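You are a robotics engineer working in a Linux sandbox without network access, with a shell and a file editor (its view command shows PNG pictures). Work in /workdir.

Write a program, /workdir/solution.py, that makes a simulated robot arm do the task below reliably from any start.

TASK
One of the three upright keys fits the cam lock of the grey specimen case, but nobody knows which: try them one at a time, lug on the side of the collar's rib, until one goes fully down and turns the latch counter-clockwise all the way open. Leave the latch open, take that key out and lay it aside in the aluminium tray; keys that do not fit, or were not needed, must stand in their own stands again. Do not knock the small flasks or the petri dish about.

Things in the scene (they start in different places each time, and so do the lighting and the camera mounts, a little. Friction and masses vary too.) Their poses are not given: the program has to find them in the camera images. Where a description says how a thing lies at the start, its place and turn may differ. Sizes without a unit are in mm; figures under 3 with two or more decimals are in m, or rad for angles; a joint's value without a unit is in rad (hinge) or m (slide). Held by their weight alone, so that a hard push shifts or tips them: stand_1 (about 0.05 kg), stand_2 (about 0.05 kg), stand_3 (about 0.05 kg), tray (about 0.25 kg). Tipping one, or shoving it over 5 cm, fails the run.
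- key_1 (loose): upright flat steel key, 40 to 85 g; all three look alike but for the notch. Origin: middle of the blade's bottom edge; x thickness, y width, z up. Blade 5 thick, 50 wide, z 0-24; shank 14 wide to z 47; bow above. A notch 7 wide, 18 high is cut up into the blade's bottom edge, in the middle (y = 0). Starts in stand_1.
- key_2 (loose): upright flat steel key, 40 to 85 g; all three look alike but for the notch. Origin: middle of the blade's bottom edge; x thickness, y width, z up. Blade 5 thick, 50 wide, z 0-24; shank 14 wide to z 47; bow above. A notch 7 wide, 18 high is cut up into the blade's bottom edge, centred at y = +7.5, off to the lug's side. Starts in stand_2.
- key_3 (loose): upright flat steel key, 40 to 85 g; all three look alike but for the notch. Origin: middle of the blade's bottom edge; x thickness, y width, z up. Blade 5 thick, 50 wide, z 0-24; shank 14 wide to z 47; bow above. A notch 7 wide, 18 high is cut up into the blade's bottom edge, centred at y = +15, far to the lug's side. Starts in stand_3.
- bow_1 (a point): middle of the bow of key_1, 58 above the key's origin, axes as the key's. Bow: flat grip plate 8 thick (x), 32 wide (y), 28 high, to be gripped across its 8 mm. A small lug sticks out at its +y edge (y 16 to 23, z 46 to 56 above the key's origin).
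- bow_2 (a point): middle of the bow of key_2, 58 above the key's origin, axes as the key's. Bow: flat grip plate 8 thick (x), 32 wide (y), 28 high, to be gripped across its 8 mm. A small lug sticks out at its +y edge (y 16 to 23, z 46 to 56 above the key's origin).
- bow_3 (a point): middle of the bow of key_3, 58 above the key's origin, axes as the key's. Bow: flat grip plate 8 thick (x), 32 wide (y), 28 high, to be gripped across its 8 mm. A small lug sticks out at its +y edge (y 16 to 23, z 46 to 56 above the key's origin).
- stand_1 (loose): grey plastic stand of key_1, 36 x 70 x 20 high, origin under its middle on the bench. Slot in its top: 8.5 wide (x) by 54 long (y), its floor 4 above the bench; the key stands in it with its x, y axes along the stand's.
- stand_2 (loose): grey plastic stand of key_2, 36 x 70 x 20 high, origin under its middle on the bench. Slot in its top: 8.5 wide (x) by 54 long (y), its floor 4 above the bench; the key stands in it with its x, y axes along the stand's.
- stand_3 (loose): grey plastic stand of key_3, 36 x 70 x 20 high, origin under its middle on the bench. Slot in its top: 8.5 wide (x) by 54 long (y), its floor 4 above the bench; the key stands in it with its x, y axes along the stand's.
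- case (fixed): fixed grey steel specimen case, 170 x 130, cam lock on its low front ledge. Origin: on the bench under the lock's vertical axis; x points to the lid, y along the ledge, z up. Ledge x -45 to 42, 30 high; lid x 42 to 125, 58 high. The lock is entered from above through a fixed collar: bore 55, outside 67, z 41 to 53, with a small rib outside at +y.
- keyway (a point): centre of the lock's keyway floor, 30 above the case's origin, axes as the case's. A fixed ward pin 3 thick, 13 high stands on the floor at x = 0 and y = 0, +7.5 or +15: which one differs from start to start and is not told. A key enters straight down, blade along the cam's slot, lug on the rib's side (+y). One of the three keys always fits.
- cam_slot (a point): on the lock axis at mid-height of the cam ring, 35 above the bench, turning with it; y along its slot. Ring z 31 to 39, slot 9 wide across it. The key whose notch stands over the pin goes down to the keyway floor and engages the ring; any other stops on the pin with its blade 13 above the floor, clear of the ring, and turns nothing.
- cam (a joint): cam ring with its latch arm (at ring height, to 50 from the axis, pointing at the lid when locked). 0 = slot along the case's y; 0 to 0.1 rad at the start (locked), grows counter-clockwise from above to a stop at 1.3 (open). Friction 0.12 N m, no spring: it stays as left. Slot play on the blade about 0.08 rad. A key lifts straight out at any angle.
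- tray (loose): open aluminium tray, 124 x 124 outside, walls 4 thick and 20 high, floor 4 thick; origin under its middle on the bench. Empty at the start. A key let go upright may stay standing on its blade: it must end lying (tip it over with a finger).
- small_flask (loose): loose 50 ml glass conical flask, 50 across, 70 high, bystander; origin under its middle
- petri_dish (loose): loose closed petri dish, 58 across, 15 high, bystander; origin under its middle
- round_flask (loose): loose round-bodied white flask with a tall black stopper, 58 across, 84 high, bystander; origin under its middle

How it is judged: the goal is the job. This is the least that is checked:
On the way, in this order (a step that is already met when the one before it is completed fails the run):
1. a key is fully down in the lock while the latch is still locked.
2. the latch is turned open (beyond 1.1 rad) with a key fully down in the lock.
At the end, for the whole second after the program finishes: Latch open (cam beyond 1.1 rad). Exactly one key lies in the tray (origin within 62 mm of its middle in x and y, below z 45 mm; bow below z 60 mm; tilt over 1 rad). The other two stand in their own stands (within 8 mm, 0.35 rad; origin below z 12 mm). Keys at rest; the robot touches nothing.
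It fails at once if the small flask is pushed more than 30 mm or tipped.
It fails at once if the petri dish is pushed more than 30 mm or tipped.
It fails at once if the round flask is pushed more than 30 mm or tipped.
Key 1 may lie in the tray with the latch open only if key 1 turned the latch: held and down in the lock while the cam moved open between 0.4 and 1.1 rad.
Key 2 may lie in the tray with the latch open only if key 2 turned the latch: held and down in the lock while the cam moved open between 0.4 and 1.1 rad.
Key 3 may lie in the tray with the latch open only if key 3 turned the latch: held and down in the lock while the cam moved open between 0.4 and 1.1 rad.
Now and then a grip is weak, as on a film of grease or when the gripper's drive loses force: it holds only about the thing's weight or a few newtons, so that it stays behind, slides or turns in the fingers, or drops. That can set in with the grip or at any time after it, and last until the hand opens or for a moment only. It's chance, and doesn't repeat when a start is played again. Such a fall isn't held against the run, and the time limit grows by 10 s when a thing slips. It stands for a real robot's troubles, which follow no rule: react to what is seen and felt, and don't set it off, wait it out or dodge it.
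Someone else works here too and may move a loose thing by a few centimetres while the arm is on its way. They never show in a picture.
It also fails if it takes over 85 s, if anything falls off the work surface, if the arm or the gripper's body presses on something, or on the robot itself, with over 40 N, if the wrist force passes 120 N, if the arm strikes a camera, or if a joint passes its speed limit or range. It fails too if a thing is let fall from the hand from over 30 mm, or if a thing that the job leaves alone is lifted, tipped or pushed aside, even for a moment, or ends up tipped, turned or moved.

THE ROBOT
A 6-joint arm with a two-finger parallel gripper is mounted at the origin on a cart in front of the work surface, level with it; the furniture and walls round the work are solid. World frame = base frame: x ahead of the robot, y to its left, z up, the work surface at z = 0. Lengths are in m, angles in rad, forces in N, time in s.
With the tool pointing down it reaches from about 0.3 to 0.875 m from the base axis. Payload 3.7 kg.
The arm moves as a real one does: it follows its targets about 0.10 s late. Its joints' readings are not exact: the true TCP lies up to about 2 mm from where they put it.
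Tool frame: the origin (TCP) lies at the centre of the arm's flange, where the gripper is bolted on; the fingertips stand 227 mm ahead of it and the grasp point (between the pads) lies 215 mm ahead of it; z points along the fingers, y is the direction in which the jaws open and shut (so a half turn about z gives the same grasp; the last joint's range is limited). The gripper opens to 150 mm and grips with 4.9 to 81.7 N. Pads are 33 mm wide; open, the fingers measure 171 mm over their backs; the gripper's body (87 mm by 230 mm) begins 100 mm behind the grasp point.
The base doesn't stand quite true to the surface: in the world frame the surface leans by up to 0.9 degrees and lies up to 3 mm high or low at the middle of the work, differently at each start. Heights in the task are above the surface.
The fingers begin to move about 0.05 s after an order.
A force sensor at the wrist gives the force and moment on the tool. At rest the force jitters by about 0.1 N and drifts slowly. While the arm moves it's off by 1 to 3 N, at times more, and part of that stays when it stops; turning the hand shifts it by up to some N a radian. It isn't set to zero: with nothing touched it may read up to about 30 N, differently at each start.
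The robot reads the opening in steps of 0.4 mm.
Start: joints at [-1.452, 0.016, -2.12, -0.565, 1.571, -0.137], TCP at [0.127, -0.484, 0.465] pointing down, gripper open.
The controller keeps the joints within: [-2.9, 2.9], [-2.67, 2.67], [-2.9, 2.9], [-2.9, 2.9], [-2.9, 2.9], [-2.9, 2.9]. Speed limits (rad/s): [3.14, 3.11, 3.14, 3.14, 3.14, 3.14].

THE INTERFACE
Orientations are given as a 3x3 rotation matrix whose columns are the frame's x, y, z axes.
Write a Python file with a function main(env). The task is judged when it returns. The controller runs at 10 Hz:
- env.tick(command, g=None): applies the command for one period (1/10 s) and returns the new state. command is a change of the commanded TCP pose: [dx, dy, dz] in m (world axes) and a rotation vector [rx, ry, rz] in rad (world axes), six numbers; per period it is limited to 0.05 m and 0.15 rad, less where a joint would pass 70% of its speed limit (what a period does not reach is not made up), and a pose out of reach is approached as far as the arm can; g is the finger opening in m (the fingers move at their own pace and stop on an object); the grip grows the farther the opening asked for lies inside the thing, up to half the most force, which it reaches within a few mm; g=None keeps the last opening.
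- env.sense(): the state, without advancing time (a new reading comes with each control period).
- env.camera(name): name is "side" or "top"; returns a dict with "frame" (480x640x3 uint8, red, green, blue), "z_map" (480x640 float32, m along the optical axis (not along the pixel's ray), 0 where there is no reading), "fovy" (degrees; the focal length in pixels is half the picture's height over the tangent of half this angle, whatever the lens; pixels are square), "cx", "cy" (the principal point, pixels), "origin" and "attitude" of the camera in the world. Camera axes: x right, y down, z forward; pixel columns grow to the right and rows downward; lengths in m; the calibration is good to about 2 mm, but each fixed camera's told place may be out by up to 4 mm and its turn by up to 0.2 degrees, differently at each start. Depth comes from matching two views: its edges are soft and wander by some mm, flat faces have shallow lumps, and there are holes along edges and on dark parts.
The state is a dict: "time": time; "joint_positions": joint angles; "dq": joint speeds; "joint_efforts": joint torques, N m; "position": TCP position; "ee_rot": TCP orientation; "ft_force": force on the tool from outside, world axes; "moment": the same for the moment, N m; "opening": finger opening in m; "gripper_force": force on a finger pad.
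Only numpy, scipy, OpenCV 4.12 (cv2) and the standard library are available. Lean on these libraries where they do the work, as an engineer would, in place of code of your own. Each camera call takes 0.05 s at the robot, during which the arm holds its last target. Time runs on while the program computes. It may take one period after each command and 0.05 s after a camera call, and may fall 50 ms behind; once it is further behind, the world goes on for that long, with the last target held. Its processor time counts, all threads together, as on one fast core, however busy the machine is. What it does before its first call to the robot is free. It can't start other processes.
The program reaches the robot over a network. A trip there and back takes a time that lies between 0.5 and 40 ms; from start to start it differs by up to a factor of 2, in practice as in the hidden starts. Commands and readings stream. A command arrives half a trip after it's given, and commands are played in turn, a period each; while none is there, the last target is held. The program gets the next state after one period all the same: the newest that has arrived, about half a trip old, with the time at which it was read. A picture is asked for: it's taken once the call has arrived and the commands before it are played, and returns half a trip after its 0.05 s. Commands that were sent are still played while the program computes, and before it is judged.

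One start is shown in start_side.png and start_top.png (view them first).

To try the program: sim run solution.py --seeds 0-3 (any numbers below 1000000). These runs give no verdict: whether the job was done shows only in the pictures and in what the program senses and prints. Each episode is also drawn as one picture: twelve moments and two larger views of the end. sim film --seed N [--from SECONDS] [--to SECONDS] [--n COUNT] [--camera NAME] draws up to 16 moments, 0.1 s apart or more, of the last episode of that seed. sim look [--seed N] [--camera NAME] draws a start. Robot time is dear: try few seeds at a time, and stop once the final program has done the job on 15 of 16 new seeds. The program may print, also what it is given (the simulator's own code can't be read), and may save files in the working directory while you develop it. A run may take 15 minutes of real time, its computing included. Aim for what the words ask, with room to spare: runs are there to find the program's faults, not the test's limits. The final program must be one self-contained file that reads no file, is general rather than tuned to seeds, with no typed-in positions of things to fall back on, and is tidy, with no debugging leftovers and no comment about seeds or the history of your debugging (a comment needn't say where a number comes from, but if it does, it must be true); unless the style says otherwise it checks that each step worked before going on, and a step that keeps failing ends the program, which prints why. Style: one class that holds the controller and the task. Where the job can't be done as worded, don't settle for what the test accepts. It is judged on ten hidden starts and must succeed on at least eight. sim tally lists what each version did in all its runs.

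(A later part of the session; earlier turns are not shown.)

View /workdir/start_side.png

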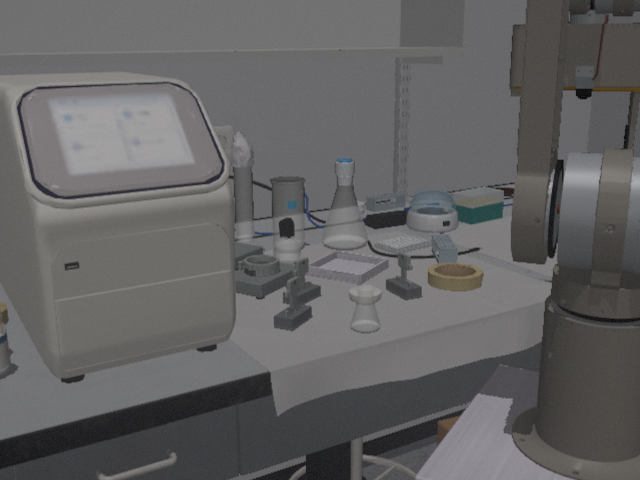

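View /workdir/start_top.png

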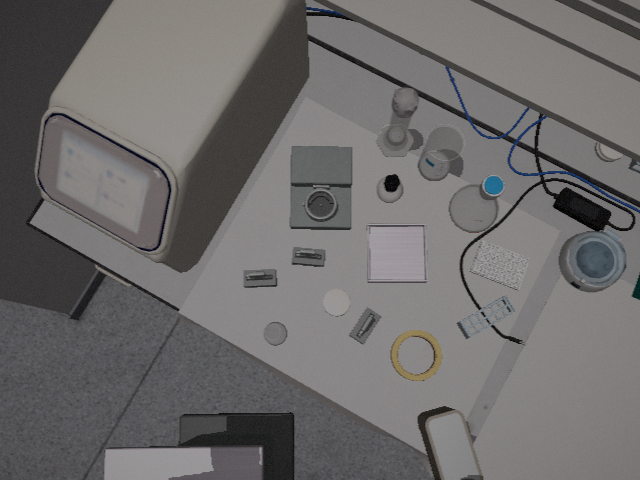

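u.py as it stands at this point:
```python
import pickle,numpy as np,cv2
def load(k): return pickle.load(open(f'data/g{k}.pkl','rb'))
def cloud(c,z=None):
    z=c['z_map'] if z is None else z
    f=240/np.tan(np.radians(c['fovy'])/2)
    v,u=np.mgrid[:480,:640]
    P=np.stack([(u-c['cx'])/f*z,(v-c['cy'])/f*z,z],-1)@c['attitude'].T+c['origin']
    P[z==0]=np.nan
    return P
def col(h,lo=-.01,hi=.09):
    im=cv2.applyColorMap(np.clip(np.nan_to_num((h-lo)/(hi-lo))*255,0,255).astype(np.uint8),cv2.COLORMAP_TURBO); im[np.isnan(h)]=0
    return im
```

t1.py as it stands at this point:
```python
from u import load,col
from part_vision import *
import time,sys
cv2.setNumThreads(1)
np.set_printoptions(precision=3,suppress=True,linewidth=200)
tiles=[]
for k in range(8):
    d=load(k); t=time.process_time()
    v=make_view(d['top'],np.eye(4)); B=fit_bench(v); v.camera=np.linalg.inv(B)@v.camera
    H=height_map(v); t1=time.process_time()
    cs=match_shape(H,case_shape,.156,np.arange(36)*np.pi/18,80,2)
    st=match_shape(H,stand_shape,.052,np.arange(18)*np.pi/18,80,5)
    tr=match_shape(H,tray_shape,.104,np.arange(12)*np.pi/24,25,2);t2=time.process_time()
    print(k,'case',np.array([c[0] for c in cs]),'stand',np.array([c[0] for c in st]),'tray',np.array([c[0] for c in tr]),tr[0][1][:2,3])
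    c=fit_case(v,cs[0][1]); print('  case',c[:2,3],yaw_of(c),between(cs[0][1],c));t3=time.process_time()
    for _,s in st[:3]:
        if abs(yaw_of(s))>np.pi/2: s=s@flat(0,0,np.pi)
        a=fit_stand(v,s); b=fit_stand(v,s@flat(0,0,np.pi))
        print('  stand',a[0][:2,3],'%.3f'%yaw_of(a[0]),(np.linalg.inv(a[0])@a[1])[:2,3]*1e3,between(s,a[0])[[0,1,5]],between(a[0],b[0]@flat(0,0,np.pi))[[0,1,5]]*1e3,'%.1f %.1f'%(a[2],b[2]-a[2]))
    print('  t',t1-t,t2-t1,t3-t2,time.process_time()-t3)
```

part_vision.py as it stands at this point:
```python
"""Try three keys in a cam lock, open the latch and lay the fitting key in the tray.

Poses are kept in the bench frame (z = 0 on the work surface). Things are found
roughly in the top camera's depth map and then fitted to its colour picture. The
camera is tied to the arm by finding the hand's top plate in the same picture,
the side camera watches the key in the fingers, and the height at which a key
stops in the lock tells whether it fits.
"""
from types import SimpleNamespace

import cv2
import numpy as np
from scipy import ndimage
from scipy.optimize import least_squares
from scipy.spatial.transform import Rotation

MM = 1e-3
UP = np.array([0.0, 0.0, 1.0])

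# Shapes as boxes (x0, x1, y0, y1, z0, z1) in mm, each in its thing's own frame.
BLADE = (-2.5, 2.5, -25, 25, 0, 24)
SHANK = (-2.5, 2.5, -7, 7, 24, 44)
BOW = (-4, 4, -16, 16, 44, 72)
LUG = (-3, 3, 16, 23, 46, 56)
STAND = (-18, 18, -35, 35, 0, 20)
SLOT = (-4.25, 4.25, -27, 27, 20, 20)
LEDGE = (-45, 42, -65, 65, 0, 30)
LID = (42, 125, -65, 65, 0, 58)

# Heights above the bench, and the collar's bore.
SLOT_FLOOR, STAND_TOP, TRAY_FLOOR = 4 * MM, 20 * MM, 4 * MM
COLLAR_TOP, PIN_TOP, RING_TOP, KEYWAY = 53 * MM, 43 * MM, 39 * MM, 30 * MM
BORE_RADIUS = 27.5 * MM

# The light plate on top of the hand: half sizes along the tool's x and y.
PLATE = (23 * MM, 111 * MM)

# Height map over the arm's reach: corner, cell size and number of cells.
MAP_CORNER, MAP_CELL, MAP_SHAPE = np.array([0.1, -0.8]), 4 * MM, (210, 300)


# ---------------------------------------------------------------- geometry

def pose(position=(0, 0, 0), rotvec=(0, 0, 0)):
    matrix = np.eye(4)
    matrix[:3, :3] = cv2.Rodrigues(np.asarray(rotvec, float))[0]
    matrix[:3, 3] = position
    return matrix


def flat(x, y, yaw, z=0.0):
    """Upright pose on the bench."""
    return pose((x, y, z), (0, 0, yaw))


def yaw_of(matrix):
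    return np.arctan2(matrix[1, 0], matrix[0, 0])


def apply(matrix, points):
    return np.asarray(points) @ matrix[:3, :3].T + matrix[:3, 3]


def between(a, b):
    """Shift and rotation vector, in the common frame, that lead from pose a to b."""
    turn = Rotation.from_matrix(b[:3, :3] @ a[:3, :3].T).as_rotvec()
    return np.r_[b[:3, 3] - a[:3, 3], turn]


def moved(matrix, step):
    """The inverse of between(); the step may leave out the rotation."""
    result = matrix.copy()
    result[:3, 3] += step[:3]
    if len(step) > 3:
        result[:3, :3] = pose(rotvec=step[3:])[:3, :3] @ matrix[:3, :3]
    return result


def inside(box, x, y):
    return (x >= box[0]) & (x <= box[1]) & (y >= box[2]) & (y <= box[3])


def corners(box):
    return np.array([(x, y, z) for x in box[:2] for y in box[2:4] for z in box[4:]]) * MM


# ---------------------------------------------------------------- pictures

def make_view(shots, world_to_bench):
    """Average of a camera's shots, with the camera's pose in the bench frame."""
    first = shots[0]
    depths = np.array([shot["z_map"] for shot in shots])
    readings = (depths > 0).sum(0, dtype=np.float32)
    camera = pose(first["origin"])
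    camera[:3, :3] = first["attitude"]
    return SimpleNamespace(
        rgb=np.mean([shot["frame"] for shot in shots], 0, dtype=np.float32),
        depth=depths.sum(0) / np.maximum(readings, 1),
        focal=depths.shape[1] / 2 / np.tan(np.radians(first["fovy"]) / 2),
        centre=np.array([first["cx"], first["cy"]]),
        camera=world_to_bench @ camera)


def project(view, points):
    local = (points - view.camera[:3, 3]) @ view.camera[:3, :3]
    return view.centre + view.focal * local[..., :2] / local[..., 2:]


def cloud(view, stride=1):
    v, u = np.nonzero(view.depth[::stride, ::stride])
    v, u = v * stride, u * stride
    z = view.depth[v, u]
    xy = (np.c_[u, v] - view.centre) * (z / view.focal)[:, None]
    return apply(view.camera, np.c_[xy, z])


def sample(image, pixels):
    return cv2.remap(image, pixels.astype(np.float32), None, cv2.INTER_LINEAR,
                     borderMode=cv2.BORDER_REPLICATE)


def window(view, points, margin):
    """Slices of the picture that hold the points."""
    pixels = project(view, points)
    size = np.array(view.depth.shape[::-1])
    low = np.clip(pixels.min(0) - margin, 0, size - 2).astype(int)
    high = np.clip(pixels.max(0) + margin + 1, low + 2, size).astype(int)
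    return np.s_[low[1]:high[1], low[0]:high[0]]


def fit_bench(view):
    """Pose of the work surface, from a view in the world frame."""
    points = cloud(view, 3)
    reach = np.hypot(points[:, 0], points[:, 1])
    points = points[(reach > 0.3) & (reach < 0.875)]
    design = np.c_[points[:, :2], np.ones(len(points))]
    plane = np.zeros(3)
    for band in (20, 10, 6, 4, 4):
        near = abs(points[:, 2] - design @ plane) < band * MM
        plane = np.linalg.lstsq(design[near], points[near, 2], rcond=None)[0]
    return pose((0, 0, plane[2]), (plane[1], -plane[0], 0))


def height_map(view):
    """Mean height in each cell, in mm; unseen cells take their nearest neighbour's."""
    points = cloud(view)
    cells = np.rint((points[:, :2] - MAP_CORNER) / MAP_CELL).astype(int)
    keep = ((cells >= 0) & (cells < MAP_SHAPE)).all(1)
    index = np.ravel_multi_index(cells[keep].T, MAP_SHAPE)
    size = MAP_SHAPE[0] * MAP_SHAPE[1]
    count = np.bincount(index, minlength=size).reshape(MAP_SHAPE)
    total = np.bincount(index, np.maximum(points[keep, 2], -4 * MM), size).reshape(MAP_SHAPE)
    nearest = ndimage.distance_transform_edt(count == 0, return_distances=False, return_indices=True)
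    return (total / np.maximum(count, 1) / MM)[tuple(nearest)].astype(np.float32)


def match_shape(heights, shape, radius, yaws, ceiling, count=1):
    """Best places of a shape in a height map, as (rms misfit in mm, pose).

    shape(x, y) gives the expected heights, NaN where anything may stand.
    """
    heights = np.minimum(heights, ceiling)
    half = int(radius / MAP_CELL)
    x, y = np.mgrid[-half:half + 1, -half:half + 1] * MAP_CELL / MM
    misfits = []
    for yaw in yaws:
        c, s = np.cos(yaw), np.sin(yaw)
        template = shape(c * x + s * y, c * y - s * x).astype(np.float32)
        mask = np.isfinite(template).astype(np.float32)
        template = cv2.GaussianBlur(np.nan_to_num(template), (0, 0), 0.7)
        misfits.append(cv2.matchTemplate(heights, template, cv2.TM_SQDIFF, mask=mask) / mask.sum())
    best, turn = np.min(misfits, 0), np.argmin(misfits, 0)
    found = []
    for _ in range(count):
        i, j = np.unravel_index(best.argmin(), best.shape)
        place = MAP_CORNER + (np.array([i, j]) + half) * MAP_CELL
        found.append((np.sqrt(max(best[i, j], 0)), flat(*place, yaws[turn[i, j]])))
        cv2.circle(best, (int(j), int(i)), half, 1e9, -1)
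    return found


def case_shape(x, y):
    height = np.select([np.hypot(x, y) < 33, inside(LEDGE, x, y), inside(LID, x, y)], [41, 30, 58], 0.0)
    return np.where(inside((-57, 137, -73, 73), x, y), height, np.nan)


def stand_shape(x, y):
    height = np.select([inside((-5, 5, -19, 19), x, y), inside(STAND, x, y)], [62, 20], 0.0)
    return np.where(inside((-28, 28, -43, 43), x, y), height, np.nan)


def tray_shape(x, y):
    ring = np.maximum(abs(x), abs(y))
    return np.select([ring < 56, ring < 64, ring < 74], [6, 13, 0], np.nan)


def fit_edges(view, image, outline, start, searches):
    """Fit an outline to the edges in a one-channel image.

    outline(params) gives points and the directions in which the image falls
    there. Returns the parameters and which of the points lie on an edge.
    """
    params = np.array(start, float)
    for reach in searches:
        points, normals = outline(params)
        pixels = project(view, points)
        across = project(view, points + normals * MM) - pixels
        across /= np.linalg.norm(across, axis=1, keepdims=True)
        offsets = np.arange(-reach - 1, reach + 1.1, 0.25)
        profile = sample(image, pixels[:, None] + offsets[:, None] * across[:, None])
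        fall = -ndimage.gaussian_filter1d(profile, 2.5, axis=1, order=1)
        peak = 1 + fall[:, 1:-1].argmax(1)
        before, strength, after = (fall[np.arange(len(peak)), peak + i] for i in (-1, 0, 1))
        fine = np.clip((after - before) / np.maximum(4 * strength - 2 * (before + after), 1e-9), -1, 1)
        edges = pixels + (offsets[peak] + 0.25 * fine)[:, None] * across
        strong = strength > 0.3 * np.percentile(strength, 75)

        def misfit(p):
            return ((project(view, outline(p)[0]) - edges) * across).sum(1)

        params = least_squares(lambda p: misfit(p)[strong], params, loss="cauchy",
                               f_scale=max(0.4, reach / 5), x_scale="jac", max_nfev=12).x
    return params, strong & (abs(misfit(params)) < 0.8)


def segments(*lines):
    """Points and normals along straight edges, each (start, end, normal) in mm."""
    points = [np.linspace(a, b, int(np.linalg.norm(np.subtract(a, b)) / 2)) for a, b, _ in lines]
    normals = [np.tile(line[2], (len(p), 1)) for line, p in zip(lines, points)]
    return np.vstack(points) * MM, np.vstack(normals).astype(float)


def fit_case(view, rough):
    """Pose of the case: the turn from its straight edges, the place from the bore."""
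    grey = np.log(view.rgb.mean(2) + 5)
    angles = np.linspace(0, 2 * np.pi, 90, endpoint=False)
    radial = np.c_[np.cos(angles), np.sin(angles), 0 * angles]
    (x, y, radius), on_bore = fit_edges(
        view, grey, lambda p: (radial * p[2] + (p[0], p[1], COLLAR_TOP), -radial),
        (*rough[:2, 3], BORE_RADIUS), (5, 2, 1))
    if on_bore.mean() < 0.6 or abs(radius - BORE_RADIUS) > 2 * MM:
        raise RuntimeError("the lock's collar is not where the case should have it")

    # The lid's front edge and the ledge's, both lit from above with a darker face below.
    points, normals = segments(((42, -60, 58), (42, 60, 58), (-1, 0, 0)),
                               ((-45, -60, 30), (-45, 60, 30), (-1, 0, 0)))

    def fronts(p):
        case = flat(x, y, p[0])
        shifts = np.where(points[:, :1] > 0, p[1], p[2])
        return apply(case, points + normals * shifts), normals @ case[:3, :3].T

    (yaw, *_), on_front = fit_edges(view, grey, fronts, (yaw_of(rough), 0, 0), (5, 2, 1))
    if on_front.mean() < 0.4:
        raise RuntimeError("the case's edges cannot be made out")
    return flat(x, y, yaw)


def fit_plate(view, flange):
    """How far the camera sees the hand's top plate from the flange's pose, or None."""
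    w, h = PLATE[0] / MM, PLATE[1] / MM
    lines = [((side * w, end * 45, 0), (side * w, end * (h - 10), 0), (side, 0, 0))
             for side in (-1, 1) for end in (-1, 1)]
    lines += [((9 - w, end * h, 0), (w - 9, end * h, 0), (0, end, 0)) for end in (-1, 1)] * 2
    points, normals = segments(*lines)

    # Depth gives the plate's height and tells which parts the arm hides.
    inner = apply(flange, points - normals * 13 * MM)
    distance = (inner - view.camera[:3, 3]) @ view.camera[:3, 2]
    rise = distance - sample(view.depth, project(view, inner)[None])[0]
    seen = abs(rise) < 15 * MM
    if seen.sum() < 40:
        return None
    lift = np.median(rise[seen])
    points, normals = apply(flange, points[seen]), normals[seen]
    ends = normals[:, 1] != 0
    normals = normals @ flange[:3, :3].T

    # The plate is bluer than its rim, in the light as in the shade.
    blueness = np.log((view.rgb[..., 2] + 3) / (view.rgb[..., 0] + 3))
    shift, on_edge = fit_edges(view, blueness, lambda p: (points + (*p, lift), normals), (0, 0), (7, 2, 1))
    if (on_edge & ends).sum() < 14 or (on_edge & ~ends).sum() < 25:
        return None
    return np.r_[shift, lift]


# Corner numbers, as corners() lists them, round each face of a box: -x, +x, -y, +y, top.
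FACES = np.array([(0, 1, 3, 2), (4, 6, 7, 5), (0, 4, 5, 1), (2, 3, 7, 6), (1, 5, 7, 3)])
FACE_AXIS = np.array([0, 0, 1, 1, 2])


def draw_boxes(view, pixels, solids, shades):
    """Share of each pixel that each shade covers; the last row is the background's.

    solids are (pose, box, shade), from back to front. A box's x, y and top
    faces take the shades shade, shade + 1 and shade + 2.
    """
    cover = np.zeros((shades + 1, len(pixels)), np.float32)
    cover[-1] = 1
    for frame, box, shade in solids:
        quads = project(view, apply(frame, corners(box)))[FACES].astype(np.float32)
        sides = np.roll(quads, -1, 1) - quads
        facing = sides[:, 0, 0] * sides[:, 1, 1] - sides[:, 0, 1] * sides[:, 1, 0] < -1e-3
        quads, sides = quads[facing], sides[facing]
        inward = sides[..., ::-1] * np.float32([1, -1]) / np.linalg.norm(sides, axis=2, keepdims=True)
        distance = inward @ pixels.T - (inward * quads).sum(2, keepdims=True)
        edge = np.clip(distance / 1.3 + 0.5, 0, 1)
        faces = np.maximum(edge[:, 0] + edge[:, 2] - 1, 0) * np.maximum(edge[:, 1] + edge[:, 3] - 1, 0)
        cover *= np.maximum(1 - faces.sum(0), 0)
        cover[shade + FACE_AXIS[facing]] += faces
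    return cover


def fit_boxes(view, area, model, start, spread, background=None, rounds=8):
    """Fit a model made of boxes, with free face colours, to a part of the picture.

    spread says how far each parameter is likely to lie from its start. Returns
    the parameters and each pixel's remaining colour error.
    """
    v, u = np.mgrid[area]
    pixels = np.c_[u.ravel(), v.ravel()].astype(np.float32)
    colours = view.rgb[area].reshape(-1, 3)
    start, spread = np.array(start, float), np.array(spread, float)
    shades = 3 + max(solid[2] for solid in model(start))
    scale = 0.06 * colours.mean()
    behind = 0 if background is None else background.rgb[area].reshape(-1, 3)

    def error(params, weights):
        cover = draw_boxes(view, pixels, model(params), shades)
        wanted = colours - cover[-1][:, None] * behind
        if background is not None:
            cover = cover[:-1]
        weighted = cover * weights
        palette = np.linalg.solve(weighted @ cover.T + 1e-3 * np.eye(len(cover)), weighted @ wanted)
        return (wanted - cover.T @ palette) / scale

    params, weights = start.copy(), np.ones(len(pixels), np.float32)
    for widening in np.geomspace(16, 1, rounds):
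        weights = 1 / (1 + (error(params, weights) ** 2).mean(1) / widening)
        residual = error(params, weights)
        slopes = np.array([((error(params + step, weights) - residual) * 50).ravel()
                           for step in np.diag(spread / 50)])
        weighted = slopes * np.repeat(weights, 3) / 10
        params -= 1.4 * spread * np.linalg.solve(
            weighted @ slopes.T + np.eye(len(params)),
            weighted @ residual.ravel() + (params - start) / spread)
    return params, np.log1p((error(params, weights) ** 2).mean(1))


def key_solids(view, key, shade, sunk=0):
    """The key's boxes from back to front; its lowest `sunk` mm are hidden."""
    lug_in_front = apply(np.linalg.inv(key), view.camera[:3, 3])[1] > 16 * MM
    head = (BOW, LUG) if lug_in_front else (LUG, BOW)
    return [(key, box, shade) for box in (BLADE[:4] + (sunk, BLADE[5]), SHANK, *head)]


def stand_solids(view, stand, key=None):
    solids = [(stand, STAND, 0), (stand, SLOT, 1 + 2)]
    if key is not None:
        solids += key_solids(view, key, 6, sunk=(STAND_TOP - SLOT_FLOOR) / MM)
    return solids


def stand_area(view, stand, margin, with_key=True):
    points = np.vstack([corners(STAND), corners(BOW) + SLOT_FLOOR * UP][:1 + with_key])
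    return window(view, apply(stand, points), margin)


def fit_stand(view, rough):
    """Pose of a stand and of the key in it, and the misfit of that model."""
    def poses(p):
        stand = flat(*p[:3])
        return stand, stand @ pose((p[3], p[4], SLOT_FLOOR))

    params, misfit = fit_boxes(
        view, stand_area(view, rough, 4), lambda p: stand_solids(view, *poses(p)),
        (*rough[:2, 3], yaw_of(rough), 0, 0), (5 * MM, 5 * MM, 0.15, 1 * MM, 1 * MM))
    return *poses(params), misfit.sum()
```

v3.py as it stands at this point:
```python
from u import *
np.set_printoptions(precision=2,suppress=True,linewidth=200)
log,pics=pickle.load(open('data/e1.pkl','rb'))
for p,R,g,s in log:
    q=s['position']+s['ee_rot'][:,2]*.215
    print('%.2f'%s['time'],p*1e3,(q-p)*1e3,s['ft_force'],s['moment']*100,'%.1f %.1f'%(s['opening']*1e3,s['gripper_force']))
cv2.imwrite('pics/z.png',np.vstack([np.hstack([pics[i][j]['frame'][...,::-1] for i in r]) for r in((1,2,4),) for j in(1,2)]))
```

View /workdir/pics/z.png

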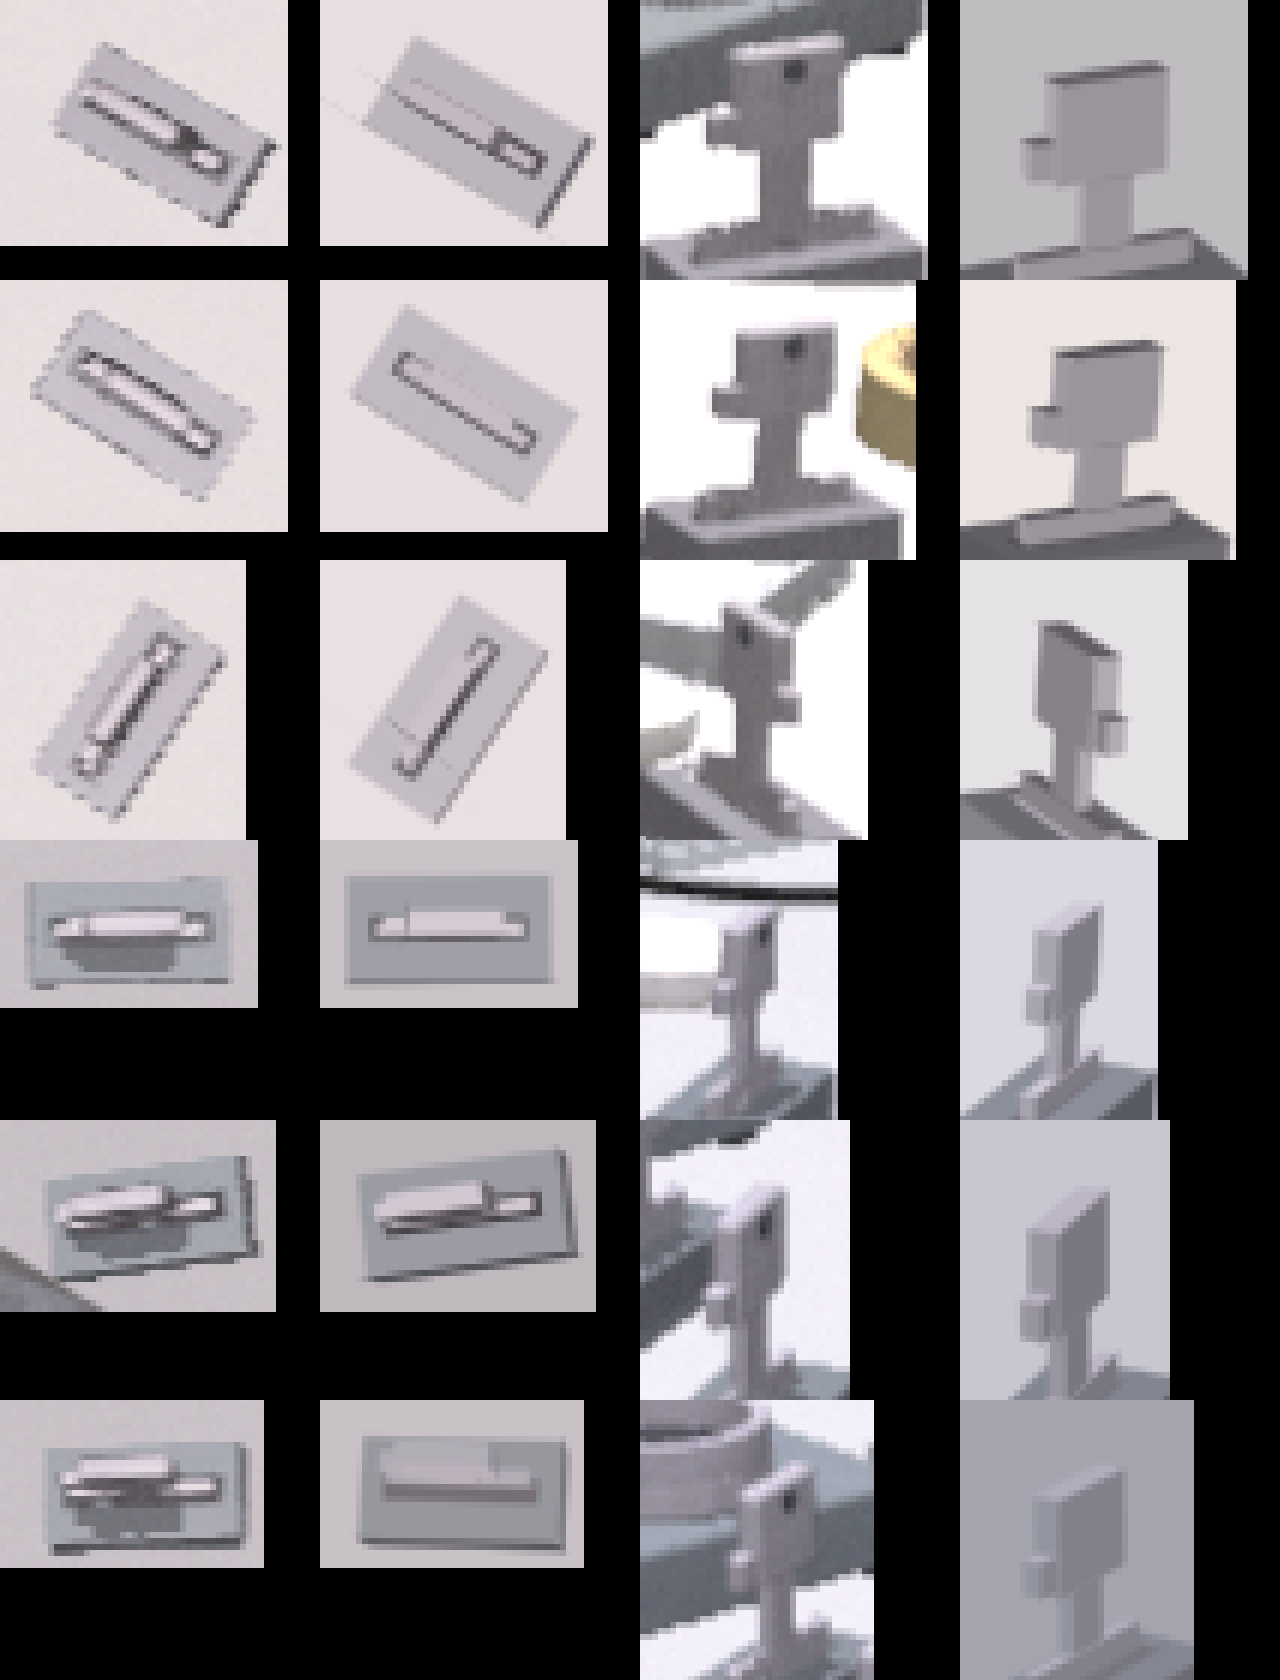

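```bash
cd /workdir; python3 - <<'E'
s=open('part_vision.py').read()
i=s.index('def draw_boxes')
s=s[:i]+'''def draw_boxes(view, pixels, solids, softness):
    """Share of each pixel that each shade covers; the last row is the background's.

    solids are (pose, box, shade), from back to front. A box's x, y and top
    faces take the shades shade, shade + 1 and shade + 2. Edges are `softness`
    pixels wide.
    """
    cover = np.zeros((max(solid[2] for solid in solids) + 4, len(pixels)), np.float32)
    cover[-1] = 1
    for frame, box, shade in solids:
        quads = project(view, apply(frame, corners(box)))[FACES].astype(np.float32)
        sides = quads[:, (1, 2, 3, 0)] - quads
        facing = sides[:, 0, 0] * sides[:, 1, 1] - sides[:, 0, 1] * sides[:, 1, 0] < -1e-3
        quads, sides = quads[facing], sides[facing]
        inward = sides[..., ::-1] * np.float32([1, -1]) / np.linalg.norm(sides, axis=2, keepdims=True)
        distance = inward @ pixels.T - (inward * quads).sum(2, keepdims=True)
        edge = np.clip(distance / np.float32(softness) + 0.5, 0, 1)
        faces = np.maximum(edge[:, 0] + edge[:, 2] - 1, 0) * np.maximum(edge[:, 1] + edge[:, 3] - 1, 0)
        cover *= np.maximum(1 - faces.sum(0), 0)
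        cover[shade + FACE_AXIS[facing]] += faces
    return cover


def fit_boxes(view, area, model, start, spread, blurs, background=None):
    """Fit a model made of boxes, with free face colours, to a part of the picture.

    spread says how far each parameter is likely to lie from its start. One
    reweighted Gauss-Newton step is taken for each blur. Returns the parameters
    and a robust sum of the colour errors left.
    """
    v, u = np.mgrid[area]
    pixels = np.c_[u.ravel(), v.ravel()].astype(np.float32)
    start, spread = np.array(start, float), np.array(spread, float)
    scale = 0.06 * view.rgb[area].mean()

    def error(params, blur, weights):
        cover = draw_boxes(view, pixels, model(params), np.hypot(1.3, 3 * blur))
        wanted = colours
        if background is not None:
            wanted, cover = colours - cover[-1][:, None] * behind, cover[:-1]
        weighted = cover * weights
        palette = np.linalg.solve(weighted @ cover.T + 1e-3 * np.eye(len(cover)), weighted @ wanted)
        return (wanted - cover.T @ palette) / scale

    params, weights = start.copy(), np.ones(len(pixels), np.float32)
    for blur in blurs:
        colours, behind = (ndimage.gaussian_filter(seen.rgb[area], (blur, blur, 0)).reshape(-1, 3)
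                           for seen in (view, background or view))
        residual = error(params, blur, weights)
        slopes = np.array([(error(params + step, blur, weights) - residual).ravel() * 50
                           for step in np.diag(spread / 50)])
        weights = 1 / (1 + (residual ** 2).mean(1) / (2 + 4 * blur))
        weighted = slopes * np.repeat(weights, 3) / 10
        params -= 1.4 * spread * np.linalg.solve(
            weighted @ slopes.T + np.eye(len(params)),
            weighted @ residual.ravel() + (params - start) / spread)
    return params, np.log1p((error(params, blurs[-1], weights) ** 2).mean(1) / 2).sum()


def key_solids(view, key, sunk=0):
    """The key's boxes from back to front; its lowest `sunk` mm are left out."""
    lug_in_front = apply(np.linalg.inv(key), view.camera[:3, 3])[1] > 16 * MM
    head = (BOW, LUG) if lug_in_front else (LUG, BOW)
    solids = []
    for box in (BLADE[:4] + (sunk, BLADE[5]), SHANK, *head):
        x0, x1, y0, y1, _, top = box
        solids.append((key, box, 0))
        if box is not SHANK:
            solids.append((key, (x0 + BEVEL, x1 - BEVEL, y0 + BEVEL, y1 - BEVEL, top, top), 1))
    return solids


def stand_solids(view, stand):
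    key = stand @ pose(SLOT_FLOOR * UP)
    return [(stand, STAND, 4), (stand, SLOT, 5)] + key_solids(view, key, (STAND_TOP - SLOT_FLOOR) / MM)


def stand_area(view, stand, margin):
    return window(view, apply(stand, np.vstack([corners(STAND), corners(BOW) + SLOT_FLOOR * UP])), margin)


def fit_stand(top, rough):
    """Pose of a stand with its key, but for a half turn."""
    params, _ = fit_boxes(top, stand_area(top, rough, 4), lambda p: stand_solids(top, flat(*p)),
                          (*rough[:2, 3], yaw_of(rough)), (5 * MM, 5 * MM, 0.15),
                          (2, 2, 1.5, 1, 0.6, 0, 0, 0))
    return flat(*params)


def fit_across(view, area, stand, spread, blurs):
    """Shift of a stand across the line of sight that best fits the picture, and the misfit."""
    across = view.camera[:3, :2]
    params, misfit = fit_boxes(view, area, lambda p: stand_solids(view, moved(stand, across @ p)),
                               (0, 0), (spread, spread), blurs)
    return across @ params, misfit


def lug_evidence(views, stand):
    """Positive if the lug is seen on the stand's +y side, negative if on the other."""
    evidence = []
    for view in views:
        area = window(view, apply(stand, corners((-4, 4, -25, 25, 34, 76))), 3)
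        misfits = [fit_across(view, area, stand @ flat(0, 0, turn), 1 * MM, (0.6, 0, 0))[1] for turn in (0, np.pi)]
        evidence.append(misfits[1] - misfits[0])
    return np.array(evidence)
'''
s=s.replace("LID = (42","BEVEL = 0.8\nLID = (42")
open('part_vision.py','w').write(s)
E
cat > t1.py <<'E'
from u import load,col
from part_vision import *
import time,sys
cv2.setNumThreads(1)
np.set_printoptions(precision=1,suppress=True,linewidth=200)
for k in range(8):
    d=load(k)
    v=make_view(d['top'],np.eye(4)); B=fit_bench(v); v.camera=np.linalg.inv(B)@v.camera
    sv=make_view(d['side'],np.linalg.inv(B))
    H=height_map(v)
    st=match_shape(H,stand_shape,.052,np.arange(18)*np.pi/18-1.5,80,3);t=time.process_time()
    S=[fit_stand(v,s) for _,s in st];t1=time.process_time()
    sh=[fit_across(sv,stand_area(sv,s,6),s,5e-3,(3,2,2,1,.6,0,0))[0] for s in S];t2=time.process_time()
    sv.camera[:3,3]-=np.median(sh,0)
    ev=[lug_evidence((v,sv),s) for s in S];t3=time.process_time()
    print(k,t1-t,t2-t1,t3-t2)
    for i,s in enumerate(S):
        alt=[between(s,fit_stand(v,st[i][1]@flat(*o)))[[0,1,5]]*1e3 for o in((.003,-.002,.07),(-.003,.002,-.07))]
        print('  %.3f'%yaw_of(s),alt,between(s,fit_stand(v,st[i][1]@flat(0,0,np.pi))@flat(0,0,np.pi))[[0,1,5]]*1e3,sh[i]@sv.camera[:3,:2]*1e3,ev[i])
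E
export OMP_NUM_THREADS=1 OPENBLAS_NUM_THREADS=1; python3 t1.py
```

```text
0 0.149731446 0.12706757000000002 0.14219164499999992
  0.088 [array([ 0.6,  0.1, 18.7]), array([-0. ,  0. , -0.4])] [-0.   0.  -2.4] [1.8 6.2] [17.  12.1]
  -0.837 [array([ 0.4, -0.3,  7.1]), array([ 0.6,  0.5, -0.4])] [ 0.3  0.3 -1.2] [1.2 6. ] [27.6 44.4]
  0.428 [array([0.2, 0. , 9.4]), array([-0.1, -0. , -2.3])] [-0.1  0.  -0.8] [2.3 6.8] [17.9 35.2]
1 0.12778456400000016 0.1141722919999999 0.12438790600000016
  -0.170 [array([ 0.9, -0.3, -7.4]), array([-0.8,  0.1, -9.3])] [-0.  -0.  -5.1] [ 0.4 -5.8] [28.4 73. ]
  0.342 [array([ 0.2,  0.1, -8. ]), array([-0.1, -0. ,  2.3])] [-0.  -0.  -0.4] [ 3.3 -7.1] [32.9 17.3]
  0.349 [array([ 0.3,  0. , -2.8]), array([-0.3, -0. ,  4.6])] [-0.1 -0.1  3.5] [ 1.5 -6. ] [35.9  6. ]
2 0.13063845400000007 0.1264444410000003 0.1298663839999996
  -0.135 [array([ 0.4, -0.2,  4.5]), array([-0. ,  0. , -1.7])] [-0.1  0.  -2.7] [-2.2  2.2] [-8.  40.6]
  -0.540 [array([ 0.3, -0.2, 13.1]), array([-0. ,  0.1,  0.4])] [-0.   0.   0.6] [-1.5  1.6] [13.6 64.5]
  -0.594 [array([ 2.5, -2.5, 53.6]), array([-0. ,  0.1, -0.8])] [-0.1  0.  -2.2] [-1.9  1.9] [17.1 74.2]
3 0.13356663399999968 0.12309131100000004 0.13007767400000025
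  -0.530 [array([-0. , -0. ,  1.3]), array([-0. ,  0. , -0.1])] [0.  0.1 2.9] [-1.9 -4.8] [ 16.5 172.1]
  -0.575 [array([ 0. , -0. ,  0.8]), array([0., 0., 1.])] [-0.1  0.  -9.6] [-1.3 -4. ] [  7.8 106.8]
  0.975 [array([-0.1,  0. , 11.7]), array([-0.1, -0.1, -1.2])] [-0.1 -0.1 -7.9] [-1.7 -5.5] [  9.5 -21.6]
4 0.1240674670000006 0.11599312999999967 0.12233430399999978
  0.043 [array([-0. , -0. ,  0.1]), array([ 0. ,  0.1, -3. ])] [  0.    0.  -10.1] [-4. -1.] [ 5.  15.9]
  0.220 [array([ 0.4, -0.6, -1.6]), array([-0.4,  1.3,  4.9])] [-0.1  0.1 -0.2] [-2.7 -1.2] [29.   7.8]
  -0.166 [array([ 0.1, -0.1, -0.3]), array([-0. ,  0.2,  0.5])] [-0.   0.   2.8] [-2.8 -0.3] [30.3  5.5]
5 0.12187778699999985 0.10908529499999986 0.11923962500000052
  0.364 [array([  1. ,   0.2, -24.8]), array([-0.5, -0.1,  1.3])] [  0.5  -0.1 -13.6] [ 0.8 -1.3] [-17.3  25.7]
  -0.070 [array([ 0. , -0. , -0.1]), array([-0.1,  0.1, -6.3])] [ 0.2 -0.1  3.1] [-1.2 -1.4] [48.9 12.8]
  0.107 [array([0.2, 0.1, 3.3]), array([-0.1, -0. ,  0.4])] [ 0.  -0.   2.2] [-1.2 -0.6] [33.5 -7.6]
6 0.11418112999999952 0.11889430500000042 0.1168094359999996
  0.037 [array([ 3.6,  0.5, 93.1]), array([-0. ,  0. , -0.6])] [ 0.3  0.1 -5.2] [ 0.1 -1.5] [ 2.8 21.8]
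  0.161 [array([ 0.2,  0.1, -4.2]), array([-2.8, -0.3, 34.8])] [-0.   0.1  0.2] [-0.6 -2. ] [29.1 41.6]
  0.054 [array([ 1.2, -0.7, 69.4]), array([-0.1, -0. ,  3. ])] [-0.   0.   3.7] [ 2.9 -2.2] [32.  21.8]
7 0.1240162490000003 0.12260803599999992 0.12488884600000016
  0.068 [array([ 0.4,  0.3, 25.8]), array([-0.2,  0. ,  0.2])] [ 0.1  0.  -2.9] [ 0.5 -5. ] [14.2  9.5]
  -0.092 [array([ 0. , -0. ,  0.1]), array([-0.1,  0.1, -0.8])] [-0.   0.1 -1.9] [ 1.3 -4.9] [ 42.4 -27.9]
  -0.259 [array([ 0.7,  0.1, 18.9]), array([-0.1,  0.1,  5.7])] [-0.1  0.1  2.5] [ 0.  -4.6] [20.5 46.8]
```

```bash
cd /workdir; python3 - <<'E'
s=open('part_vision.py').read()
i=s.index('def fit_boxes'); j=s.index('def key_solids')
s=s[:i]+'''def pixel_grid(area):
    v, u = np.mgrid[area]
    return np.c_[u.ravel(), v.ravel()].astype(np.float32)


def painted_over(view, area, solids, softness):
    """That part of the picture with the solids painted over from their surroundings."""
    patch = view.rgb[area].round().astype(np.uint8)
    hidden = draw_boxes(view, pixel_grid(area), solids, softness)[-1] < 0.98
    return cv2.inpaint(patch, hidden.reshape(patch.shape[:2]).astype(np.uint8), 2, cv2.INPAINT_NS).astype(np.float32)


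def fit_boxes(view, area, background, model, start, spread, blurs):
    """Fit a model made of boxes, with free face colours, to a part of the picture.

    spread says how far each parameter is likely to lie from its start. The fit
    takes reweighted Gauss-Newton steps at each of the blurs in turn. Returns
    the parameters and a robust sum of the colour errors left.
    """
    pixels = pixel_grid(area)
    start, spread = np.array(start, float), np.array(spread, float)
    scale = 0.06 * view.rgb[area].mean()

    def error(params):
        cover = draw_boxes(view, pixels, model(params), np.hypot(1.3, 3 * blur))
        wanted, cover = colours - cover[-1][:, None] * behind, cover[:-1]
        weighted = cover * weights
        palette = np.linalg.solve(weighted @ cover.T + 1e-3 * np.eye(len(cover)), weighted @ wanted)
        return (wanted - cover.T @ palette) / scale

    params, weights = start.copy(), np.ones(len(pixels), np.float32)
    for blur in blurs:
        colours, behind = (ndimage.gaussian_filter(image, (blur, blur, 0)).reshape(-1, 3)
                           for image in (view.rgb[area], background))
        for _ in range(3 if blur else 10):
            residual = error(params)
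            slopes = np.array([(error(params + nudge) - residual).ravel() * 50 for nudge in np.diag(spread / 50)])
            weights = 1 / (1 + (residual ** 2).mean(1) / 3)
            weighted = slopes * np.repeat(weights, 3) / 10
            step = 1.7 * spread * np.linalg.solve(weighted @ slopes.T + 1.7 * np.eye(len(params)),
                                                  weighted @ residual.ravel() + (params - start) / spread)
            params -= step
            if abs(step / spread).max() < 0.015:
                break
    return params, np.log1p((error(params) ** 2).mean(1) / 3).sum()


'''+s[j:]
i=s.index('def fit_stand')
s=s[:i]+'''def fit_stand(top, rough):
    """Pose of a stand with its key, but for a half turn."""
    area = stand_area(top, rough, 4)
    background = painted_over(top, area, stand_solids(top, rough), 7)
    fits = [fit_boxes(top, area, background, lambda p: stand_solids(top, flat(*p)),
                      (*rough[:2, 3], yaw_of(rough)), (5 * MM, 5 * MM, 0.15), blurs)
            for blurs in ((1.5, 0.7, 0), (0.7, 0))]
    return flat(*min(fits, key=lambda fit: fit[1])[0])


def fit_across(view, area, background, stand, spread, blurs):
    """Shift of a stand across the line of sight that best fits the picture, and the misfit."""
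    across = view.camera[:3, :2]
    params, misfit = fit_boxes(view, area, background, lambda p: stand_solids(view, moved(stand, across @ p)),
                               (0, 0), (spread, spread), blurs)
    return across @ params, misfit


def side_offset(side, stand):
    """How far from its pose the side camera sees a stand."""
    shift = np.zeros(3)
    for softness, blurs in ((11, (2.5, 1.2)), (5, (0.7, 0))):
        near = moved(stand, shift)
        area = stand_area(side, near, 8)
        background = painted_over(side, area, stand_solids(side, near), softness)
        shift += fit_across(side, area, background, near, 5 * MM, blurs)[0]
    return shift


def lug_evidence(view, stand):
    """Positive if the view shows the lug on the stand's +y side, negative if on the other."""
    choices = stand, stand @ flat(0, 0, np.pi)
    area = window(view, apply(stand, corners((-4, 4, -25, 25, 34, 76))), 4)
    background = painted_over(view, area, [s for choice in choices for s in stand_solids(view, choice)], 3)
    misfits = [fit_across(view, area, background, choice, 2 * MM, (0.7, 0))[1] for choice in choices]
    return misfits[1] - misfits[0]
'''
open('part_vision.py','w').write(s)
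s=open('t1.py').read()
s=s.replace("fit_across(sv,stand_area(sv,s,6),s,5e-3,(3,2,2,1,.6,0,0))[0]","side_offset(sv,s)").replace("lug_evidence((v,sv),s)","np.array([lug_evidence(v,s),lug_evidence(sv,s)])")
open('t1.py','w').write(s)
E
export OMP_NUM_THREADS=1 OPENBLAS_NUM_THREADS=1; python3 t1.py
```

```text
0 0.25502798300000007 0.21061503599999987 0.324250661
  0.088 [array([0.3, 0. , 7. ]), array([-0. ,  0. , -0.2])] [-0.   0.  -2.2] [2.1 6.1] [15.4 10.9]
  -0.836 [array([-0. , -0. ,  1.9]), array([ 0.7,  0.6, -1.3])] [-0.2 -0.1 -1.3] [0.6 6.7] [ 25.2 106. ]
  0.427 [array([-0. ,  0.1,  0.8]), array([-0. ,  0. , -0.5])] [-0.1  0.  -1.3] [2.5 7. ] [16.2 25.6]
1 0.21463773900000005 0.21000869200000016 0.2577199640000001
  -0.176 [array([ 0.2, -0.1, -2. ]), array([-0.1,  0. ,  4. ])] [-0.  -0.  -5.6] [ 0.5 -6.5] [22.4 43. ]
  0.335 [array([ 0.1,  0. , -1.6]), array([-0.1, -0. ,  5.9])] [-0.  -0.1  0.1] [ 2.5 -6.7] [28.5  5.1]
  0.341 [array([ 0.1, -0.2,  5.9]), array([-0. , -0.1,  4.3])] [ 0.  -0.  -0.9] [ 1.7 -5.9] [33.4  9.9]
2 0.23429143099999994 0.24686966899999963 0.3447904710000005
  -0.137 [array([-0.2, -0. , -1.8]), array([-0. , -0. , -0.1])] [-0.   0.   0.7] [-2.2  2.2] [-6.5 30.2]
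  -0.541 [array([-0., -0.,  0.]), array([0. , 0.1, 1.9])] [-0.1 -0.  -0.8] [-1.9  1.9] [13.6 60.2]
  -0.594 [array([-0.6, -0.9,  2.5]), array([0. , 0. , 0.2])] [-0.1  0.  -1.5] [-1.8  1.9] [16.7 88.8]
3 0.23500976600000012 0.27306340499999937 0.3057176740000003
  -0.528 [array([-0. , -0.1,  0.1]), array([0.1, 0.1, 1.9])] [0.  0.1 1.5] [-0.5 -7.5] [ 15.1 129.7]
  -0.573 [array([ 0.,  0., -0.]), array([-0. ,  0. , -0.2])] [ -0.1   0.  -11.9] [-1.2 -7.4] [ 7.6 82.9]
  0.974 [array([-0.1, -0.1,  9.8]), array([-0. , -0.1, -0.7])] [-0.  -0.1 -6.2] [-0.4 -7.4] [  9.3 -10.9]
4 0.2411927140000003 0.19738528699999947 0.33314507899999946
  0.044 [array([-0. , -0. , -0.1]), array([ 0. ,  0. , -4.1])] [  0.    0.  -13.8] [-4.9 -1.1] [3.9 4.4]
  0.212 [array([-0. , -0.6,  4.3]), array([-0.1, -0.6,  4.3])] [-0.  -0.3  2.4] [-3.3 -1.1] [27.8 -3. ]
  -0.165 [array([ 0.1, -0.1, -2.5]), array([0. , 0.1, 0.1])] [-0.   0.   1.2] [-2.9 -0.4] [26.9 13.2]
5 0.2606656799999989 0.1614004290000004 0.1871994749999999
  0.397 [array([ 0. , -0. ,  0.8]), array([ 0. , -0. ,  0.4])] [-0.1  0.2 -3. ] [-0.9 -1.1] [ 0.4 13.7]
  -0.072 [array([-0. , -0. , -0.9]), array([-0. ,  0. , -1.7])] [-0.  -0.   0.8] [-1.1 -1.4] [44.9 -2.1]
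  0.107 [array([-0. , -0. ,  0.2]), array([-0.1,  0. , -5.3])] [0.2 0.1 4.7] [-1.2 -0.7] [28.2 35.4]
6 0.15739342800000067 0.15014150100000023 0.20369701099999915
  0.038 [array([-0.2,  0.2, 12.9]), array([-1.2,  0.1, -6.9])] [-0.   0.2 -1.3] [ 0.6 -1.3] [ 8.9 17.1]
  0.157 [array([ 0.1,  0. , -2.8]), array([-1.3,  0.1, 31.5])] [-0.   0.1  1.2] [-0.3 -2.2] [27.3 38.9]
  0.056 [array([ 0. , -0. ,  6.3]), array([-0. ,  0. ,  0.5])] [-0.   0.   2.6] [ 1.3 -1.7] [29.1 18.8]
7 0.1842255770000012 0.16748282000000003 0.25989463499999843
  0.071 [array([ 0.2, -0. ,  7.1]), array([-0.3, -0. , -0.8])] [ 0.   0.  -4.9] [-0.  -5.3] [15.7 11. ]
  -0.092 [array([-0. , -0. ,  0.1]), array([-0. ,  0. ,  0.2])] [ 0.   0.  -1.1] [ 0.6 -5. ] [38.  -9.2]
  -0.257 [array([ 0.1, -0.1,  0.5]), array([-0. , -0.1,  0.5])] [ 0.1  0.1 -2.7] [ 0.2 -4.6] [ 21.3 112.3]
```

```bash
cd /workdir; cat > part_exp.py <<'E'

HAND_TO_FLANGE = np.array([[0,-1,0,0],[-1,0,0,0],[0,0,-1,.215],[0,0,0,1.]])
class C:
    def __init__(s,env):
        s.env=env; s.state=env.sense(); s.bench=np.eye(4); s.offset=np.zeros(3); s.trim=np.zeros(6)
        s.sent=s.flange_w(); s.hand=s.actual(); s.g=None
    def flange_w(s):
        f=pose(s.state['position']); f[:3,:3]=s.state['ee_rot']; return f
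    def actual(s): return moved(np.linalg.inv(s.bench)@s.flange_w()@np.linalg.inv(HAND_TO_FLANGE),s.offset)
    def step(s,hand):
        f=s.bench@moved(moved(hand,s.trim),-s.offset)@HAND_TO_FLANGE
        s.state=s.env.tick(between(s.sent,f),s.g); s.sent=f; s.hand=hand
    def move(s,goal):
        a=s.hand; d=between(a,goal); n=int(np.ceil(10*(.3+np.hypot(np.linalg.norm(d[:3])/.3,np.linalg.norm(d[3:])/.9))))
        for i in range(1,n+1): s.step(moved(a,d*(1-np.cos(np.pi*i/n))/2))
    def wait(s,n):
        for i in range(n): s.step(s.hand)
    def settle(s):
        s.wait(3); e=between(s.actual(),s.hand); s.trim+=e; s.wait(3); print('settle',e*1e3,between(s.actual(),s.hand)*1e3)
    def look(s,n,k=1): return make_view([s.env.camera(n) for _ in range(k)],np.linalg.inv(s.bench))
    def cal(s,z=False):
        v=s.look('top'); s.state=s.env.sense(); d=fit_plate(v,s.actual()@HAND_TO_FLANGE); print('plate',None if d is None else (s.offset+d)*1e3)
        if d is not None:
            s.offset[:2+z]+=d[:2+z]
    def F(s): return s.state['ft_force']
    def touch(s,d,n,lim=3):
        s.wait(2); f0=s.F(); d=np.array(d)
        for i in range(n):
            s.step(moved(s.hand,d))
            if np.linalg.norm(s.F()-f0)>lim:
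                p=s.actual(); f=s.F()-f0; s.wait(2); print('   f',f,s.F()-f0,'dp',between(p,s.actual())[:3]*1e3,'err',between(s.actual(),s.hand)[:3]*1e3); return p
def main(env):
    np.set_printoptions(precision=2,suppress=True,linewidth=200)
    s=C(env); v=s.look('top',3); s.bench=fit_bench(v); v.camera=np.linalg.inv(s.bench)@v.camera; sv=s.look('side',2); s.hand=s.actual()
    H=height_map(v)
    case=fit_case(v,match_shape(H,case_shape,.156,np.arange(36)*np.pi/18,80)[0][1])
    st=fit_stand(v,match_shape(H,stand_shape,.052,np.arange(18)*np.pi/18-1.5,80,1)[0][1])
    env.note(bench=s.bench,case=case,stand=st)
    G=.050; s.g=.04
    s.move(st@pose((0,0,.11))); s.settle(); s.cal(True); s.wait(3); s.cal()
    s.move(st@pose((0,0,.004+G))); s.settle(); s.cal(); s.wait(2)
    s.g=0.; s.wait(6); print('open',s.state['opening'],s.state['gripper_force']); s.look('side')
    s.move(st@pose((0,0,.16))); s.wait(3); s.look('side')
    mid=flat(.52,-.28,-.95,.16); s.move(mid); s.wait(4); s.look('side'); s.cal()
    s.move(flat(.52,-.28,-.95+np.pi/2,.16)); s.wait(4); s.cal();s.move(flat(.52,-.28,-.95+np.pi,.16)); s.wait(4); s.cal()
    L=case@flat(0,0,.05)
    s.move(L@pose((0,0,.16)));s.wait(3); s.look('side'); s.move(L@pose((0,0,.058+G))); s.settle(); s.cal(); s.wait(3); s.cal(); s.look('side')
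    loc=lambda p: None if p is None else ((np.linalg.inv(L)@p)[:3,3]-[0,0,G])*1e3
    p=s.touch([0,0,-.0005],23); print('down',loc(p))
    if p is None:
        c=s.hand
        for d in ((0,1,0),(0,-1,0),(1,0,0),(-1,0,0)):
            if d[0]: s.move(moved(c,L[:3,:3]@d*.002))
            p=s.touch(L[:3,:3]@d*(.0005 if d[0] else .0003),30,2); print(d,loc(p)); s.move(c)
        p=s.touch([0,0,-.0006],40); print('down',loc(p))
    f0=s.F()
    for i in range(4):
        s.step(moved(s.hand,[0,0,-.0003])); s.wait(2); print(s.F()-f0,loc(s.actual()))
    s.move(L@pose((0,0,.16))); s.move(mid); s.wait(4); s.look('side')
E
cat > part_log.py <<'E'


_main=main
def main(env):
    import pickle
    class W:
        ticks=[];pics=[];notes={}
        def sense(s): return env.sense()
        def tick(s,c,g=None):
            r=env.tick(c,g); s.ticks.append((np.array(c),g,r)); return r
        def camera(s,n):
            r=env.camera(n); s.pics.append((n,r,env.sense())); return r
        def note(s,**k): s.notes.update(k)
    w=W()
    try: _main(w)
    finally:
        k='%.4f'%w.pics[0][1]['origin'][0]+'%.4f'%w.pics[0][1]['origin'][1]
        pickle.dump((w.ticks,w.pics,w.notes),open(f'data/r{k}.pkl','wb')); print('LOG',k)
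E
cat > run.sh <<'E'
#!/bin/bash
# run.sh file seeds : runs with logging, logs named by seed
cat $1 part_log.py > dev.py
sim run dev.py --seeds $2 > out.txt 2>&1
awk '/^seed [0-9]+:/{s=$2; sub(":","",s)} /LOG/{print "mv data/r"$2".pkl data/s"s".pkl"}' out.txt | sh
grep -v LOG out.txt
E
chmod +x run.sh
cat > t3.py <<'E'
from u import *
from part_vision import *
import part_vision
log,pics=pickle.load(open('data/e1.pkl','rb'))
for i in (0,1,4,5):
    s,t,_=pics[i]; v=make_view([t],np.eye(4)); f=pose(s['position']); f[:3,:3]=s['ee_rot']
    print(fit_plate(v,f))
s,t,_=pics[1]; v=make_view([t],np.eye(4)); f=pose(s['position']); f[:3,:3]=s['ee_rot']
b=np.log((v.rgb[...,2]+3)/(v.rgb[...,0]+3))
def out(p):
    w,h=p[2],p[3]
    pts=[(sx*w,y,0) for sx in(-1,1) for y in np.r_[np.linspace(.06,.1,20),-np.linspace(.06,.1,20)]]+[(x,e*h,0) for e in(-1,1) for x in np.linspace(-.012,.012,20)]
    n=[(sx,0,0) for sx in(-1,1) for y in range(40)]+[(0,e,0) for e in(-1,1) for x in range(20)]
    return apply(f,np.array(pts)+(0,0,-.0008))+(p[0],p[1],0),np.array(n)@f[:3,:3].T
print(fit_edges(v,b,out,(0,0,.023,.111),(7,2,1)))
E
python3 t3.py
```

```text
[ 0.00244221 -0.00052132  0.00137392]
[ 0.00402587 -0.00078474  0.00112823]
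[ 0.00418756 -0.00078718  0.00072395]
[ 0.0038091  -0.00069699  0.00152339]
(array([0.   , 0.   , 0.023, 0.111]), array([False,  True, False,  True,  True,  True,  True,  True,  True,
        True,  True,  True,  True,  True,  True,  True,  True,  True,
        True,  True,  True,  True,  True,  True,  True,  True,  True,
        True,  True,  True,  True,  True,  True,  True,  True,  True,
        True,  True,  True,  True,  True,  True,  True,  True,  True,
        True,  True,  True,  True,  True,  True,  True,  True,  True,
        True,  True,  True,  True,  True,  True,  True,  True,  True,
        True,  True,  True,  True,  True,  True,  True,  True,  True,
        True,  True,  True,  True,  True,  True,  True,  True, False,
       False, False, False, False, False, False, False, False, False,
       False, False, False, False, False, False, False, False, False,
       False, False, False, False, False, False, False, False, False,
       False, False, False, False, False, False, False, False, False,
       False, False, False]))
```

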